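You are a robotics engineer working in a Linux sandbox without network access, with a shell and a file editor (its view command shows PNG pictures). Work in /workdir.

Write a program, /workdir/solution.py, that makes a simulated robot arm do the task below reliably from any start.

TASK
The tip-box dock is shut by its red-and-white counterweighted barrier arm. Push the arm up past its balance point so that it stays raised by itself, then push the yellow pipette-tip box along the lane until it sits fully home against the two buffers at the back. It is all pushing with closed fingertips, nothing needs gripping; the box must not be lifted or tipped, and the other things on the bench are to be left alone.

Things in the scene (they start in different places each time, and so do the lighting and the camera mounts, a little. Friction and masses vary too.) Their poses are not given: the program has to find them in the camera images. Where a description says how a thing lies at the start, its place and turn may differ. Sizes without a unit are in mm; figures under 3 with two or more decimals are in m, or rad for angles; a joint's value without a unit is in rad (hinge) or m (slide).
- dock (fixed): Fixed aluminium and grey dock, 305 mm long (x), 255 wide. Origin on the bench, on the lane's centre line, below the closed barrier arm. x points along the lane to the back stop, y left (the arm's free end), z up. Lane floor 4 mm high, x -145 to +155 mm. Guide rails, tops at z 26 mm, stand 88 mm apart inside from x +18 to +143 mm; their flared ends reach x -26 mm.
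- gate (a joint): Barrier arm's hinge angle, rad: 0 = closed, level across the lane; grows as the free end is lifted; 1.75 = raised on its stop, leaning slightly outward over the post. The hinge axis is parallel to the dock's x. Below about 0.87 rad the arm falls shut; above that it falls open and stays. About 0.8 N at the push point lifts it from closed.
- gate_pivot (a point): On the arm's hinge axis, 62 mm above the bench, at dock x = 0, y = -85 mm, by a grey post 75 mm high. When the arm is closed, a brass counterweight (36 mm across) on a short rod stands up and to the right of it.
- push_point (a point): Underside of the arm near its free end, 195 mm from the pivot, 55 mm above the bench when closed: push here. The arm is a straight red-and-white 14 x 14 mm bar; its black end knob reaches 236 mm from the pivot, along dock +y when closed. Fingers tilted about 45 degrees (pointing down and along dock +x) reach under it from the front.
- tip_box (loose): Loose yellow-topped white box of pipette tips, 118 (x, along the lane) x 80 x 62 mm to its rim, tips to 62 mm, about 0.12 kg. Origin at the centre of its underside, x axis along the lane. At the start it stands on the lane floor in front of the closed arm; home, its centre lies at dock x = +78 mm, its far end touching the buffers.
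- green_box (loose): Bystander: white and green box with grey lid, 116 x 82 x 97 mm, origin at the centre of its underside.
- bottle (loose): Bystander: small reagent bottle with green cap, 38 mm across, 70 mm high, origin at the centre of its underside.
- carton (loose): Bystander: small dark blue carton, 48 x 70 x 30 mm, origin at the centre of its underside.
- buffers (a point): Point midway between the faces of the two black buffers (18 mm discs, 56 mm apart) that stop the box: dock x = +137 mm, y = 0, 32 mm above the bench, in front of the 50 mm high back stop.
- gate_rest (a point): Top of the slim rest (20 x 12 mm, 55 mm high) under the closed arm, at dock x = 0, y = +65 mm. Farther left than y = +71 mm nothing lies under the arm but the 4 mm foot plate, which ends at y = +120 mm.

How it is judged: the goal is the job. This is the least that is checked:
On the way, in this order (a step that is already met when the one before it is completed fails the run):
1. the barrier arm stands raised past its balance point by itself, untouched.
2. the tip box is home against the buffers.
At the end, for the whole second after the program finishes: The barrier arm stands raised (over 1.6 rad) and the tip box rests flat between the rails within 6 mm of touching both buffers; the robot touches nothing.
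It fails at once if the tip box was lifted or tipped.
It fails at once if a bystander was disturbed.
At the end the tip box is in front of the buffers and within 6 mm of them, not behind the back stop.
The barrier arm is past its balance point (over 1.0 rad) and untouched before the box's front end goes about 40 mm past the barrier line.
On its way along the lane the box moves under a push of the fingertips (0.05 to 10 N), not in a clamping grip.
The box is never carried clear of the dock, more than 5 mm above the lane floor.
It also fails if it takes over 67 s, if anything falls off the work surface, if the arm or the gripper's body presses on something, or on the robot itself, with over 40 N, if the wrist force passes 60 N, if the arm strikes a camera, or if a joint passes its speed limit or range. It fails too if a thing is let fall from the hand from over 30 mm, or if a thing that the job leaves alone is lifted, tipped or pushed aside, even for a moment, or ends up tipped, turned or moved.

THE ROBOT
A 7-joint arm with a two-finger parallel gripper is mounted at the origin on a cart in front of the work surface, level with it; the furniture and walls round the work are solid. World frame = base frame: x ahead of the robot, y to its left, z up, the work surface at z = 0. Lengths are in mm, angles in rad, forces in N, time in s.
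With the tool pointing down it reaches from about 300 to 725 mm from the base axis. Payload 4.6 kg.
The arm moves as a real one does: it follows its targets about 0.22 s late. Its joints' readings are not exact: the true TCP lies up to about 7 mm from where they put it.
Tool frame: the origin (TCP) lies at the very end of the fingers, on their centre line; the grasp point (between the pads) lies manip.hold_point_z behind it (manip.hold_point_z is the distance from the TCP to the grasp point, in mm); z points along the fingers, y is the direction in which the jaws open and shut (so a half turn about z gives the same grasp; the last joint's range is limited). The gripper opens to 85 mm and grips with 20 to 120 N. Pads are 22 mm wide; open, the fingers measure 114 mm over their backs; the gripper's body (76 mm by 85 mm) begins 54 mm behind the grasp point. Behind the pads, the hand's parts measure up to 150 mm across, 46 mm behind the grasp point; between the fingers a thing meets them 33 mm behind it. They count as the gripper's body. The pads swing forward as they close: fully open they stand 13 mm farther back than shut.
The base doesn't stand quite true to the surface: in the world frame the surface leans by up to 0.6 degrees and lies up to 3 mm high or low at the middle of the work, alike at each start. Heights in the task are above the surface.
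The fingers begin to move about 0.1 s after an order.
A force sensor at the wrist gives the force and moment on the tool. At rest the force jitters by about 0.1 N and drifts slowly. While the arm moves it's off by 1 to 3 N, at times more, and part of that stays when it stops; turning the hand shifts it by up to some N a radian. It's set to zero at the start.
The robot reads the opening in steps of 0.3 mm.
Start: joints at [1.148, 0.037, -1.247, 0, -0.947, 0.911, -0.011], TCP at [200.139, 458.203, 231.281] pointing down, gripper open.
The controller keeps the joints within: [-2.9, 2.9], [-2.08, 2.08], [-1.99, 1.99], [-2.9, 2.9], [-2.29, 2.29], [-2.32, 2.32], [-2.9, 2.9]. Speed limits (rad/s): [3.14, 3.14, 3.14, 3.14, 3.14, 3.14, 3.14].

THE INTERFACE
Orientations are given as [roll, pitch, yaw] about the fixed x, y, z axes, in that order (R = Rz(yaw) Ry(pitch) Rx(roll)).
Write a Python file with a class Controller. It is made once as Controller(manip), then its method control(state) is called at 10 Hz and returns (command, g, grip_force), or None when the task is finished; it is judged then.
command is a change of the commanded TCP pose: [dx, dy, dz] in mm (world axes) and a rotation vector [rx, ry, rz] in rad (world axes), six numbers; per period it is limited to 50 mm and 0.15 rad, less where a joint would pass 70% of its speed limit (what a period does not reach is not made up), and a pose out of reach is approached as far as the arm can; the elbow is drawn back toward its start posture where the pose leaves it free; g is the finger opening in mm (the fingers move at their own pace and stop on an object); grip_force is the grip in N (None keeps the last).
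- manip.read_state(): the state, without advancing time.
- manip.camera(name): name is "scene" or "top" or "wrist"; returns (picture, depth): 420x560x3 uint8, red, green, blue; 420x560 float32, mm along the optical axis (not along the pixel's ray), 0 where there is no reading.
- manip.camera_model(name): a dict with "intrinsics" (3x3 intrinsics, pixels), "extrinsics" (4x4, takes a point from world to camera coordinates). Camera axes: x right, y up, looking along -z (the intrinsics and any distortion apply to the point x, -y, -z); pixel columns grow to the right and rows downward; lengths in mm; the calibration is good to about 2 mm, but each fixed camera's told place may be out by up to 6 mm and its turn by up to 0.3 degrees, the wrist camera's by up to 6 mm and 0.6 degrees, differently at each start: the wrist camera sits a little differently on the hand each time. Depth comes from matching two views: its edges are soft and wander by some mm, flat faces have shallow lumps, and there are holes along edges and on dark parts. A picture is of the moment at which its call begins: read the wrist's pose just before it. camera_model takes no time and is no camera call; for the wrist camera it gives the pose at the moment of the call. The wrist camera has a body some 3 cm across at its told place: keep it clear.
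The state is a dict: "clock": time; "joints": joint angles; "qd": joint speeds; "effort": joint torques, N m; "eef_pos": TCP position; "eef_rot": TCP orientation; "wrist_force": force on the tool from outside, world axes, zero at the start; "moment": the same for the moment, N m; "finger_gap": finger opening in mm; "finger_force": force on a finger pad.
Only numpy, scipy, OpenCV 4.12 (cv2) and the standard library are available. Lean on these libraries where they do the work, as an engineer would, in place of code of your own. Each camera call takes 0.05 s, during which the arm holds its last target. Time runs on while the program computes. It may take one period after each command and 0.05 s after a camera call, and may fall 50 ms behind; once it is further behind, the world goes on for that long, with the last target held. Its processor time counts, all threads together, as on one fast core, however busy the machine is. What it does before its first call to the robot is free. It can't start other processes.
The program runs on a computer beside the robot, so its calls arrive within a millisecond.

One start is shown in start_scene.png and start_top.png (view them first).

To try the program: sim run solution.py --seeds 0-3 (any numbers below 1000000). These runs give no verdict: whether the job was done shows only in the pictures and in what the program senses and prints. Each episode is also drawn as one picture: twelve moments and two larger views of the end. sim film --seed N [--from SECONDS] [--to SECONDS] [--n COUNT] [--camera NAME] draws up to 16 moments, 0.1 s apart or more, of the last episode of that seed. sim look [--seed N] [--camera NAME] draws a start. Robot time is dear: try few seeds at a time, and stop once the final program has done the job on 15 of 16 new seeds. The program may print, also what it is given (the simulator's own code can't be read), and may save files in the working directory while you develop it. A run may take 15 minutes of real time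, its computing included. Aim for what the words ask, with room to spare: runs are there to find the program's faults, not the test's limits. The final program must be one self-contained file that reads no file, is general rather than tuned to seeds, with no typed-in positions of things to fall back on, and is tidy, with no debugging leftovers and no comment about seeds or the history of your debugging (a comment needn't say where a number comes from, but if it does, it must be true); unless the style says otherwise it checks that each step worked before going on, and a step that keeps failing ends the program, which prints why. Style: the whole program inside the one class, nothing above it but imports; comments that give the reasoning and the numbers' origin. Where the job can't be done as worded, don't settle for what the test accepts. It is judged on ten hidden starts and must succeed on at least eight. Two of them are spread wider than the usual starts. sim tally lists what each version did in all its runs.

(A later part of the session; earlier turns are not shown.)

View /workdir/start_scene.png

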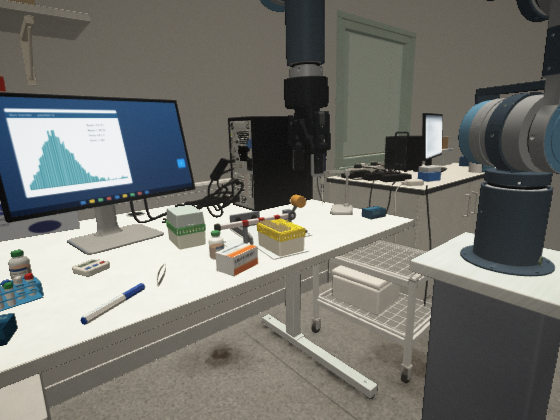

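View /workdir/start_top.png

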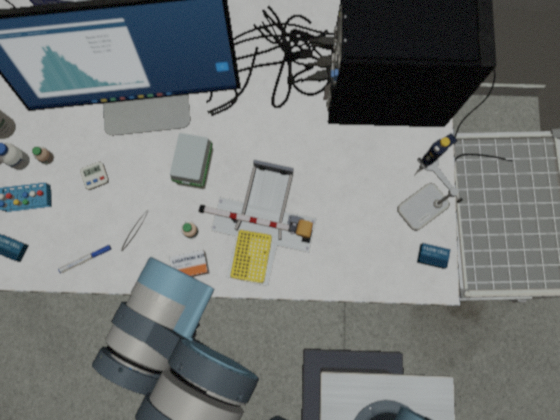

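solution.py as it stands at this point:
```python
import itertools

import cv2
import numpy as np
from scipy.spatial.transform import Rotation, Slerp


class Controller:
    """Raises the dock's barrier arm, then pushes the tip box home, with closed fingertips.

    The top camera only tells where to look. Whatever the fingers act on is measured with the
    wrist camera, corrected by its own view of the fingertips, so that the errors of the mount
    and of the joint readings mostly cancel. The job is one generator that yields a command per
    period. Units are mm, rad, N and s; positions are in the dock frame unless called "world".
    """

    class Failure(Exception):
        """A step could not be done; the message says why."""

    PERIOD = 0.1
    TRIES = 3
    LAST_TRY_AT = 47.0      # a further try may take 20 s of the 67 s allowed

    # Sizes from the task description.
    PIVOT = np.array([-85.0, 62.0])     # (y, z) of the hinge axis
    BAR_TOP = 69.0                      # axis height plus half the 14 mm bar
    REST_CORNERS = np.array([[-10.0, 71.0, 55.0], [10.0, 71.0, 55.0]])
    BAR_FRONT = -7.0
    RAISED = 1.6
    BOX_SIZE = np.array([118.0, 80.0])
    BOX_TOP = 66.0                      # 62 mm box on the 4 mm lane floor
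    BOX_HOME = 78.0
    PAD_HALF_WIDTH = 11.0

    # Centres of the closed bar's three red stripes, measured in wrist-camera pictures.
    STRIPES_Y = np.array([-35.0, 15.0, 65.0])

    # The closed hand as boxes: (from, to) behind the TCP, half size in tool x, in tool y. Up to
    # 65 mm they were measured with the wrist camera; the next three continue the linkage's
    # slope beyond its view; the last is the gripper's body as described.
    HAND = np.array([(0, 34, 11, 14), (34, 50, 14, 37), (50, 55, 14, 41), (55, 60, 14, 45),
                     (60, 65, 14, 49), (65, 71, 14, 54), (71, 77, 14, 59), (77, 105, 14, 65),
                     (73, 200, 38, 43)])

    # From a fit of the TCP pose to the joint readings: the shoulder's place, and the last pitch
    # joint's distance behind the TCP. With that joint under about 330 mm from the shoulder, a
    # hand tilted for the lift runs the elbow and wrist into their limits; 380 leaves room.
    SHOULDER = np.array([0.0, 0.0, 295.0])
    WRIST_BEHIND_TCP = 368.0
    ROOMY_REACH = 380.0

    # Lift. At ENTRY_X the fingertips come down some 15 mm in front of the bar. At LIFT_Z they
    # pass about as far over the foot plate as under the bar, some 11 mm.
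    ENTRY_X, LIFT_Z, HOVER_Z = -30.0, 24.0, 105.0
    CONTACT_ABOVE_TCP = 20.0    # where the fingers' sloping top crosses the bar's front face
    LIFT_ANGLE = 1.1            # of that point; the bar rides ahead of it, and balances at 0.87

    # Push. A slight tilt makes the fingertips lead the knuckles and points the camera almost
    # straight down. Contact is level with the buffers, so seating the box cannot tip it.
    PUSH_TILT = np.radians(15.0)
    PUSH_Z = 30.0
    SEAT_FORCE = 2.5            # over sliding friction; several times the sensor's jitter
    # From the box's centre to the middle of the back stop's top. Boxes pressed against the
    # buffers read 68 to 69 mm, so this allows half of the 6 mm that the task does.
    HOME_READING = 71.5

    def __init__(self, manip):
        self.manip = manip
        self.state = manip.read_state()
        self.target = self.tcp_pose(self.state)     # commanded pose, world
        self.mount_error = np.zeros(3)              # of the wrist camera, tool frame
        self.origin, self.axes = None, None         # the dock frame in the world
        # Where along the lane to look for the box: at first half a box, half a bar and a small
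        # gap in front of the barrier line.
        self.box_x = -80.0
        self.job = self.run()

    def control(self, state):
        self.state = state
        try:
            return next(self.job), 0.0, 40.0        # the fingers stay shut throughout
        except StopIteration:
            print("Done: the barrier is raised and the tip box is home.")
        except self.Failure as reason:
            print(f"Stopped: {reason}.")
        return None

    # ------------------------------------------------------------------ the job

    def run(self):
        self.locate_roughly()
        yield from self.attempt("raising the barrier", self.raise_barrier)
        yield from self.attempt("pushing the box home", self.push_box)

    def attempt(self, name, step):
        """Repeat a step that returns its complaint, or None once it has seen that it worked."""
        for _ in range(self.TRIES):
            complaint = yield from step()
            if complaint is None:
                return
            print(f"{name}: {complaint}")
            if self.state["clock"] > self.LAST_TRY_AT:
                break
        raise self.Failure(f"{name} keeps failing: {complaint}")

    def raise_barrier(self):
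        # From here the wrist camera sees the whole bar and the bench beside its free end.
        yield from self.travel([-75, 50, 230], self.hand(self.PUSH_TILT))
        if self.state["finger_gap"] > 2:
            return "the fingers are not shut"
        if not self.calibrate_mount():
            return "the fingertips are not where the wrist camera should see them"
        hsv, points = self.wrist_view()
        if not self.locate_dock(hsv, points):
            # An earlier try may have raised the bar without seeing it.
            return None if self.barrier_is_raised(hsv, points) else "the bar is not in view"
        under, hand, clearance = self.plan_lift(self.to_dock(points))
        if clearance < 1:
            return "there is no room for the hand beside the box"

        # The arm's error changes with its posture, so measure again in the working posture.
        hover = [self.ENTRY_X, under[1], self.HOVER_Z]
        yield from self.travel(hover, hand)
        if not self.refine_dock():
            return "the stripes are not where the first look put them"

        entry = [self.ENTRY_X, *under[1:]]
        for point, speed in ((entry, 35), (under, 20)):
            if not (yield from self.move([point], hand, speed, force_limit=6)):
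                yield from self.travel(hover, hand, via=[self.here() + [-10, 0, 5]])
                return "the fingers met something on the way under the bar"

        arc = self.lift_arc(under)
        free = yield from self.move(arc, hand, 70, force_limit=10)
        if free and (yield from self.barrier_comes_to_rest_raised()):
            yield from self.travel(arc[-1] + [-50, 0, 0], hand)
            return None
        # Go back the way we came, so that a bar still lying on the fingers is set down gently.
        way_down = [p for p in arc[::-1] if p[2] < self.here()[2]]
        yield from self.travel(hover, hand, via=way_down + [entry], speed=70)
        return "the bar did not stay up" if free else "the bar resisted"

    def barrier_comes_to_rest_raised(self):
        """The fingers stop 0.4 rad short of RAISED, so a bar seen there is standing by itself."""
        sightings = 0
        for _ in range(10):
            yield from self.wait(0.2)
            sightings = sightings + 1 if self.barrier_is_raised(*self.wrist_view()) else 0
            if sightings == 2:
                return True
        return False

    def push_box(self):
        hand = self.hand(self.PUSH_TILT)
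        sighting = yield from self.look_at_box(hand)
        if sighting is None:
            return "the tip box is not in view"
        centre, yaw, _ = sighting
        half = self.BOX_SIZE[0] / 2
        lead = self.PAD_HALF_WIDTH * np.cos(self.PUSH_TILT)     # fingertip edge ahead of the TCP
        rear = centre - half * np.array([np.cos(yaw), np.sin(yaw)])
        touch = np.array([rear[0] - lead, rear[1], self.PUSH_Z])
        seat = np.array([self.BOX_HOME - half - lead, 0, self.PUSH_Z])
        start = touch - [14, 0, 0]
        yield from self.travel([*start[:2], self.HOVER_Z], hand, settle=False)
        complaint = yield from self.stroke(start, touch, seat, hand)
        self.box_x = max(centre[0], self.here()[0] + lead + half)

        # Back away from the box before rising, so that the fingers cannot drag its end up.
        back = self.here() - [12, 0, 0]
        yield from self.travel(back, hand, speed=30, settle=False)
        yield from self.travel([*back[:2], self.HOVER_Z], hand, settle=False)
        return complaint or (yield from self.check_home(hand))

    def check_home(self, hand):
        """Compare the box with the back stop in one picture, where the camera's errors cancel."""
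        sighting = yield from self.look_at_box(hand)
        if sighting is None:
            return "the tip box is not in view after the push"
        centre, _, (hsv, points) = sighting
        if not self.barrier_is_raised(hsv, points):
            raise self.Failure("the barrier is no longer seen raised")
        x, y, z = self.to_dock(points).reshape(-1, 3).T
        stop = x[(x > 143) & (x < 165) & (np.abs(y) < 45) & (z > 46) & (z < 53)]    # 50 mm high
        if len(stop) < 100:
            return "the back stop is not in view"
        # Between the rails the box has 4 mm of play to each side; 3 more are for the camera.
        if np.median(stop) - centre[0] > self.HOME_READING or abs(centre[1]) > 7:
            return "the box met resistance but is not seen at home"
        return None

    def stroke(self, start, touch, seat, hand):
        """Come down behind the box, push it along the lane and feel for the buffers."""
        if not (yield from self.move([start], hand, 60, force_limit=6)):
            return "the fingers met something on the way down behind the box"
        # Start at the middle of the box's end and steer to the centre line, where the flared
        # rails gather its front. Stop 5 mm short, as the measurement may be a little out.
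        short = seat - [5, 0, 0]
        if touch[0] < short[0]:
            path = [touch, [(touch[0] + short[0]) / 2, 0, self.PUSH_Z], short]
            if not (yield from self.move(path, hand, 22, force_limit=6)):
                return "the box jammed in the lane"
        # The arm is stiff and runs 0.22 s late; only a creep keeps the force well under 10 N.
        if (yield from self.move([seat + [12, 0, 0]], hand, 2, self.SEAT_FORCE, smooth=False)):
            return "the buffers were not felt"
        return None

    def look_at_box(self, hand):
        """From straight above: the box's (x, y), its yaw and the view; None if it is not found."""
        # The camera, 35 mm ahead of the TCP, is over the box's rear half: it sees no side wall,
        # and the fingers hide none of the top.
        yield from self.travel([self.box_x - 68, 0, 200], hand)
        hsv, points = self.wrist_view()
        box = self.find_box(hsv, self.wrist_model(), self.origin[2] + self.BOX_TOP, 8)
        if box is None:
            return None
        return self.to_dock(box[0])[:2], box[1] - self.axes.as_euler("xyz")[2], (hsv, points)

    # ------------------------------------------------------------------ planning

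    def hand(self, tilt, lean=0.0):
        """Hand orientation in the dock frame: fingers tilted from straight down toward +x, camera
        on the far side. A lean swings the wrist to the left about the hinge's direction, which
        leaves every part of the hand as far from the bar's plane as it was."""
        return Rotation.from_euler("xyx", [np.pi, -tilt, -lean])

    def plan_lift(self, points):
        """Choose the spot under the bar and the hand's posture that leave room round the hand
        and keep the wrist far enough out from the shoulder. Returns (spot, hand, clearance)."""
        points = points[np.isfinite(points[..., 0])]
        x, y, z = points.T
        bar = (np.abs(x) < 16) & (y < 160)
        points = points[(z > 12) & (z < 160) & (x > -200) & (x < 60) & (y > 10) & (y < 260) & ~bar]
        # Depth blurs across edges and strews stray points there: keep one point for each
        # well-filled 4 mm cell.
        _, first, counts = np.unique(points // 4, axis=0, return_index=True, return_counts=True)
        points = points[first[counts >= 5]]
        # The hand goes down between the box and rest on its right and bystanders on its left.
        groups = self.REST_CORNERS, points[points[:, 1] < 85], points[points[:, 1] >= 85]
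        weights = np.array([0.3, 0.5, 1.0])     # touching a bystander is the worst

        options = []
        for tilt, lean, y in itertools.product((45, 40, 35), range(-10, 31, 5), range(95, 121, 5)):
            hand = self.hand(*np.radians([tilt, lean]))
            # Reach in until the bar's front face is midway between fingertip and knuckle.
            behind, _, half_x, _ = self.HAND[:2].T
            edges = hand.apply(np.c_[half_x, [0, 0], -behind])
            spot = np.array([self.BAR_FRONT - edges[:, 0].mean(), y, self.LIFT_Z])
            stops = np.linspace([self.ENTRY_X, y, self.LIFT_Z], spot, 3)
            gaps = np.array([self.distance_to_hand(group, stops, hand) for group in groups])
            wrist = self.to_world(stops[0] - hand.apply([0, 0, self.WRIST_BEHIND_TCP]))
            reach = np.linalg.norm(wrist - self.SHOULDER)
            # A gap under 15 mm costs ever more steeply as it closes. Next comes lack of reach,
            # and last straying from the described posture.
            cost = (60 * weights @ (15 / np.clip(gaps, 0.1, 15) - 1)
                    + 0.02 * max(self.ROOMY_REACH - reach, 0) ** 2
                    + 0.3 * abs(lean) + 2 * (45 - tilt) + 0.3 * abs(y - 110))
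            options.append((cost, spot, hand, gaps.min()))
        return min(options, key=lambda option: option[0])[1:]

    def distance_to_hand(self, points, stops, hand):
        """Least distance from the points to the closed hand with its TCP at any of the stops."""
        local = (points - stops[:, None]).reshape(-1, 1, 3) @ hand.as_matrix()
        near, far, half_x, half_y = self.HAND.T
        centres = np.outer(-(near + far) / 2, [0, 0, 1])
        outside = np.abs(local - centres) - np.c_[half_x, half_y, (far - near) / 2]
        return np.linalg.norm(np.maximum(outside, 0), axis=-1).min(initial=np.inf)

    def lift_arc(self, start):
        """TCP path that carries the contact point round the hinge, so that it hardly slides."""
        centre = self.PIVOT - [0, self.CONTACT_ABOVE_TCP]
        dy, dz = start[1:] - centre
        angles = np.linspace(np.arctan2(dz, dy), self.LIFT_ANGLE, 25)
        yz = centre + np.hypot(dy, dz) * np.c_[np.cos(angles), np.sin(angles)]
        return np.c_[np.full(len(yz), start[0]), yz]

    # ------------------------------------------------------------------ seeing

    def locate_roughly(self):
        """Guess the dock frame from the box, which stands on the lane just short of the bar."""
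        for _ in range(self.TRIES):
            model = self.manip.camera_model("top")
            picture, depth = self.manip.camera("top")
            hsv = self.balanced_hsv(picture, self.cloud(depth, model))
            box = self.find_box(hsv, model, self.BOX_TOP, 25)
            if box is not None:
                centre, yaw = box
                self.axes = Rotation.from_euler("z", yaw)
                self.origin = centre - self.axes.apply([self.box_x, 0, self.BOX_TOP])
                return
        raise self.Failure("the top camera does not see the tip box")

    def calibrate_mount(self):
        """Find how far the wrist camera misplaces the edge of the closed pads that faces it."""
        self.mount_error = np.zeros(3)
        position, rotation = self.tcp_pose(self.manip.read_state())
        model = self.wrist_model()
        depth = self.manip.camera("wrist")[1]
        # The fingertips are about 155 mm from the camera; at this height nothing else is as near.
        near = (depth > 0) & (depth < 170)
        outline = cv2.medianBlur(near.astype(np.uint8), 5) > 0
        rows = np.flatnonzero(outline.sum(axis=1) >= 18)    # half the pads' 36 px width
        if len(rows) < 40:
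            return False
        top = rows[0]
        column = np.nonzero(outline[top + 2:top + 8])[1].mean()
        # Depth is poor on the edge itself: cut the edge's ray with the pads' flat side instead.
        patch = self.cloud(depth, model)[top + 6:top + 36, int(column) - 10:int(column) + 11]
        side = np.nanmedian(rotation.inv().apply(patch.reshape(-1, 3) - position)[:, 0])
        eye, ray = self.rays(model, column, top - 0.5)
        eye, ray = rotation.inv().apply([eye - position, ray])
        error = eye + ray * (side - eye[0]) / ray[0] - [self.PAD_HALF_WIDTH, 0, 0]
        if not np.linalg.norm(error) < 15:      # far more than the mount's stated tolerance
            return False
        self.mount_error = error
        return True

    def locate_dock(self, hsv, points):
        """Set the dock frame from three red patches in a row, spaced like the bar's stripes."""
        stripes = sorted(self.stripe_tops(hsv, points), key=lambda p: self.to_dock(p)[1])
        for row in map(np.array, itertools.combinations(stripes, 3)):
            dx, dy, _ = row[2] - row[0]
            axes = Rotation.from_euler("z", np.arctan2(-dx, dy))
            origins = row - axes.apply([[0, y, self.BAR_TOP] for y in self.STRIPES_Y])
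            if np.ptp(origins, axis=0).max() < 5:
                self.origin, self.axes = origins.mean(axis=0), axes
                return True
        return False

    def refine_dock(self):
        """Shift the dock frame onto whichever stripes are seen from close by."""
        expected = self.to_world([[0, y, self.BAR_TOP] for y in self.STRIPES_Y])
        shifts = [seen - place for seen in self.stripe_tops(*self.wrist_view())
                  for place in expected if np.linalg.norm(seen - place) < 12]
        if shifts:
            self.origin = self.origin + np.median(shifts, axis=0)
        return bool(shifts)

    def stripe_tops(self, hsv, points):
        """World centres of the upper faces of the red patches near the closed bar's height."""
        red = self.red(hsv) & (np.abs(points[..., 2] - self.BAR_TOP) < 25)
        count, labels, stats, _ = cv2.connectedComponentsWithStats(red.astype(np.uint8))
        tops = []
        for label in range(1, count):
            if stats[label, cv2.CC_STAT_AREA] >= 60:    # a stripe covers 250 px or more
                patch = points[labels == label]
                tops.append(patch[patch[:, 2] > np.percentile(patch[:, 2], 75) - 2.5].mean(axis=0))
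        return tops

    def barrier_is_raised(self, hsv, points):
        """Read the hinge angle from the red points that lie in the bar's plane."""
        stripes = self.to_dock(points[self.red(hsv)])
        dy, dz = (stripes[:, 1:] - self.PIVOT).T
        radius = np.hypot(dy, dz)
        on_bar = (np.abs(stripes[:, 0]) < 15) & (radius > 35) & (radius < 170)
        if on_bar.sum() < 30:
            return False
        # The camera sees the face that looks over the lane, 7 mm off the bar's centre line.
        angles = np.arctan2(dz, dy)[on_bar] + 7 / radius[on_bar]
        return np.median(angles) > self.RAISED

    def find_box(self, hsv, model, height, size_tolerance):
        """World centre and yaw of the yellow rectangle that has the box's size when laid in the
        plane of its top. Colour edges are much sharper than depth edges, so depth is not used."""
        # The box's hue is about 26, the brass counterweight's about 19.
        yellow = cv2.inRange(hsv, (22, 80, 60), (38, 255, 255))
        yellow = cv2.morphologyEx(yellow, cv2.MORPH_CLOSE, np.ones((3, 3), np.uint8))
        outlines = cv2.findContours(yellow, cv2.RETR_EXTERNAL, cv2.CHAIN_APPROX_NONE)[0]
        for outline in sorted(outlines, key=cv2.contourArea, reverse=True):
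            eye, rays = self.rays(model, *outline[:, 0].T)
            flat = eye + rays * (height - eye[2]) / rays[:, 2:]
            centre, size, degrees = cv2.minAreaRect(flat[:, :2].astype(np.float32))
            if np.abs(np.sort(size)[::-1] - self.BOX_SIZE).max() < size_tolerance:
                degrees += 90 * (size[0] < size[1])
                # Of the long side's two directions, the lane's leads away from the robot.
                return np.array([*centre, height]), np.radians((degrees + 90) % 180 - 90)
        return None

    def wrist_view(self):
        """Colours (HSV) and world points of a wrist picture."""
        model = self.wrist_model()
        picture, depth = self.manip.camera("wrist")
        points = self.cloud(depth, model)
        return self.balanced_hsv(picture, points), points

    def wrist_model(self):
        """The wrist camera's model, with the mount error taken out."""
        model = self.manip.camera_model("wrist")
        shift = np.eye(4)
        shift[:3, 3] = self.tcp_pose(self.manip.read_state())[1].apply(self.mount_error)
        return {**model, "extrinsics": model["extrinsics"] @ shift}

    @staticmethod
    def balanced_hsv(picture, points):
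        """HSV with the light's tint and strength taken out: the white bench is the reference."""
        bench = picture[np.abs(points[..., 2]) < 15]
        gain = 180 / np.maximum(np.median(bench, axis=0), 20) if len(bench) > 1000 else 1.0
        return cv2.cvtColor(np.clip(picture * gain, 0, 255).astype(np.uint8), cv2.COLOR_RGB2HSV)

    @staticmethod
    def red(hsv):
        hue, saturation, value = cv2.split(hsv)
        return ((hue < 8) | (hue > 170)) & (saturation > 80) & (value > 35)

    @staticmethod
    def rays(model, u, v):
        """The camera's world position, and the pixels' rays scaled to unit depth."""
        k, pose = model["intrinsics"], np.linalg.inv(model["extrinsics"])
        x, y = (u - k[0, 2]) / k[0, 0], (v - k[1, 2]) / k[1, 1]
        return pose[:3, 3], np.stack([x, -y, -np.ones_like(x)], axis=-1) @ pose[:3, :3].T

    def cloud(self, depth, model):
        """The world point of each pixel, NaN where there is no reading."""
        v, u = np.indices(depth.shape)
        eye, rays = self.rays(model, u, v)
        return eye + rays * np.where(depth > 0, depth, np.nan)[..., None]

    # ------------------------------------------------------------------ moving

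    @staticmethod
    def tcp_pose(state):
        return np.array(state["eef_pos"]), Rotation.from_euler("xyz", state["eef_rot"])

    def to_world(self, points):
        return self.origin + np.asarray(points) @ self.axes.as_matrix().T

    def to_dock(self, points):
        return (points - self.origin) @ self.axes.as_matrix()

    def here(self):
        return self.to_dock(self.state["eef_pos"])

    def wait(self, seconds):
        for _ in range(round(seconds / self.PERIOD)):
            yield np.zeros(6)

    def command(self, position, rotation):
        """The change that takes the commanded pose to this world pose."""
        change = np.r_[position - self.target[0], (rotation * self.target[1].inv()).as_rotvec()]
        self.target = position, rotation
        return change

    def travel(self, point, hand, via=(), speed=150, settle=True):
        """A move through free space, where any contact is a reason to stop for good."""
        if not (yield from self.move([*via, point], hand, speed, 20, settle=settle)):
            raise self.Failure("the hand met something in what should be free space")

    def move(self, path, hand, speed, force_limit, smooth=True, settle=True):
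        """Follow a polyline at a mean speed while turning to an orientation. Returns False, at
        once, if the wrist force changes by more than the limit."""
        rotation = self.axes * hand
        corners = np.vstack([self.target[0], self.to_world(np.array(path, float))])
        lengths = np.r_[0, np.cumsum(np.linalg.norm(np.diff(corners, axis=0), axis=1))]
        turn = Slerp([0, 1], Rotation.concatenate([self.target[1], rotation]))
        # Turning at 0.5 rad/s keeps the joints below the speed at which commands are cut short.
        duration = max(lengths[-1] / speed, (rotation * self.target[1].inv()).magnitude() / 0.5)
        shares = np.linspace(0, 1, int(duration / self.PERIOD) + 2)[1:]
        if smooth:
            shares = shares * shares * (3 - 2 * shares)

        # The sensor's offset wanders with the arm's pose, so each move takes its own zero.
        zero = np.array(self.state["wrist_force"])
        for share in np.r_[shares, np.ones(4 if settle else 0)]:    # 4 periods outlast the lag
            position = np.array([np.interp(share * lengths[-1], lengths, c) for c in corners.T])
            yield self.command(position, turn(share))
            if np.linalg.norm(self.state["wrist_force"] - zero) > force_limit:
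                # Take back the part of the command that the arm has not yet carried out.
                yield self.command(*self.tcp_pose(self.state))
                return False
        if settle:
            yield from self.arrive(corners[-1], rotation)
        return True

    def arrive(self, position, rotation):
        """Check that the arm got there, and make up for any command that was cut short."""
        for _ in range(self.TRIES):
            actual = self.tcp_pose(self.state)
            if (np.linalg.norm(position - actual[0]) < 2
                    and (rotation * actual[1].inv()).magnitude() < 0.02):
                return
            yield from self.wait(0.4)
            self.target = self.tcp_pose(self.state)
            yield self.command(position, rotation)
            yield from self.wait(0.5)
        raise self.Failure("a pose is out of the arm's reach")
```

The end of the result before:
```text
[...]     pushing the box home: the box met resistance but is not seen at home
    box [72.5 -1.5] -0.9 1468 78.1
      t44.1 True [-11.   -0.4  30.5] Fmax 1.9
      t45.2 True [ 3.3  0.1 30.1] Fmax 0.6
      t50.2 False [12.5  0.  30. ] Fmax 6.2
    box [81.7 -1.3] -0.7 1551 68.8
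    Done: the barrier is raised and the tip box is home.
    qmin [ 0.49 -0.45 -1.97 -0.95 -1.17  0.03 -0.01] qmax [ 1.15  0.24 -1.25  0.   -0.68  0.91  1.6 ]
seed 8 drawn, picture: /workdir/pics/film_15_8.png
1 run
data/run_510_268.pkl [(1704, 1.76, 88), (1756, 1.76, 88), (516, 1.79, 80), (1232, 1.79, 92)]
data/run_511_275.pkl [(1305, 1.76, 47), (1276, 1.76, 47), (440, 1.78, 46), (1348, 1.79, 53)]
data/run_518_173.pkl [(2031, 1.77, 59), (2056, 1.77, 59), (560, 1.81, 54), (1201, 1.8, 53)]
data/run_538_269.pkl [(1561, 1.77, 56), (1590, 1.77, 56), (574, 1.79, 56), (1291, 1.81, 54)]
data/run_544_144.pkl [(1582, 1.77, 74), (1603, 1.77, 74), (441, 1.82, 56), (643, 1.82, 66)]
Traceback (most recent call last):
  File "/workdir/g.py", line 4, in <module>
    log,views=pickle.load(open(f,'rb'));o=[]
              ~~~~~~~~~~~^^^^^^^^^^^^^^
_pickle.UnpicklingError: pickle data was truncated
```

```bash
cd /workdir; rm data/run_*; python3 - <<'E'
s=open('solution.py').read()
def rep(a,b):
    global s
    assert s.count(a)==1,a
    s=s.replace(a,b)
rep('''        """Read the hinge angle from the red points that lie in the bar's plane."""''','''        """Are the red stripes seen in the bar's plane, at hinge angles near the stop's 1.75?"""''')
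rep('''        if on_bar.sum() < 30:
            return False
''','')
rep('''        return np.median(angles) > self.RAISED
''','''        # A single stripe gives 400 points or more.
        return np.count_nonzero((angles > self.RAISED) & (angles < 1.95)) > 100
''')
rep('''        return ((hue < 8) | (hue > 170)) & (saturation > 80) & (value > 35)''','''        # The raised bar stands in its own shade, where its stripes can be as dark as 45.
        return ((hue < 8) | (hue > 170)) & (saturation > 80) & (value > 22)''')
rep('''            if stats[label, cv2.CC_STAT_AREA] >= 60:    # a stripe covers 250 px or more
''','''            left, _, width, _, area = stats[label]
            # A stripe covers 250 px or more; one cut by the picture's edge has a false centre.
            if area >= 60 and left > 0 and left + width < red.shape[1]:
''')
open('solution.py','w').write(s)
E
sim run solution.py --seeds 100-103
```

```text
seed 100: ran (34.47 s, 0.17 s of it while the program computed)
  peaks (forces smoothed over 0.04 s; joint_speed as a share of its limit): {'wrist_N': 6.35, 'joint_speed': 0.39}
  printed:
    Done: the barrier is raised and the tip box is home.
seed 101: ran (34.58 s, 0.07 s of it while the program computed)
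  peaks (forces smoothed over 0.04 s; joint_speed as a share of its limit): {'wrist_N': 5.13, 'joint_speed': 0.32}
  printed:
    Done: the barrier is raised and the tip box is home.
seed 102: ran (34.77 s, 0.07 s of it while the program computed)
  peaks (forces smoothed over 0.04 s; joint_speed as a share of its limit): {'wrist_N': 4.72, 'joint_speed': 0.37}
  printed:
    Done: the barrier is raised and the tip box is home.
seed 103: ran (34.31 s, 0.11 s of it while the program computed)
  peaks (forces smoothed over 0.04 s; joint_speed as a share of its limit): {'wrist_N': 5.56, 'joint_speed': 0.44}
  printed:
    Done: the barrier is raised and the tip box is home.
seed 100 drawn, picture: /workdir/pics/film_19_100.png
seed 101 drawn, picture: /workdir/pics/film_19_101.png
seed 102 drawn, picture: /workdir/pics/film_19_102.png
seed 103 drawn, picture: /workdir/pics/film_19_103.png
4 run
```

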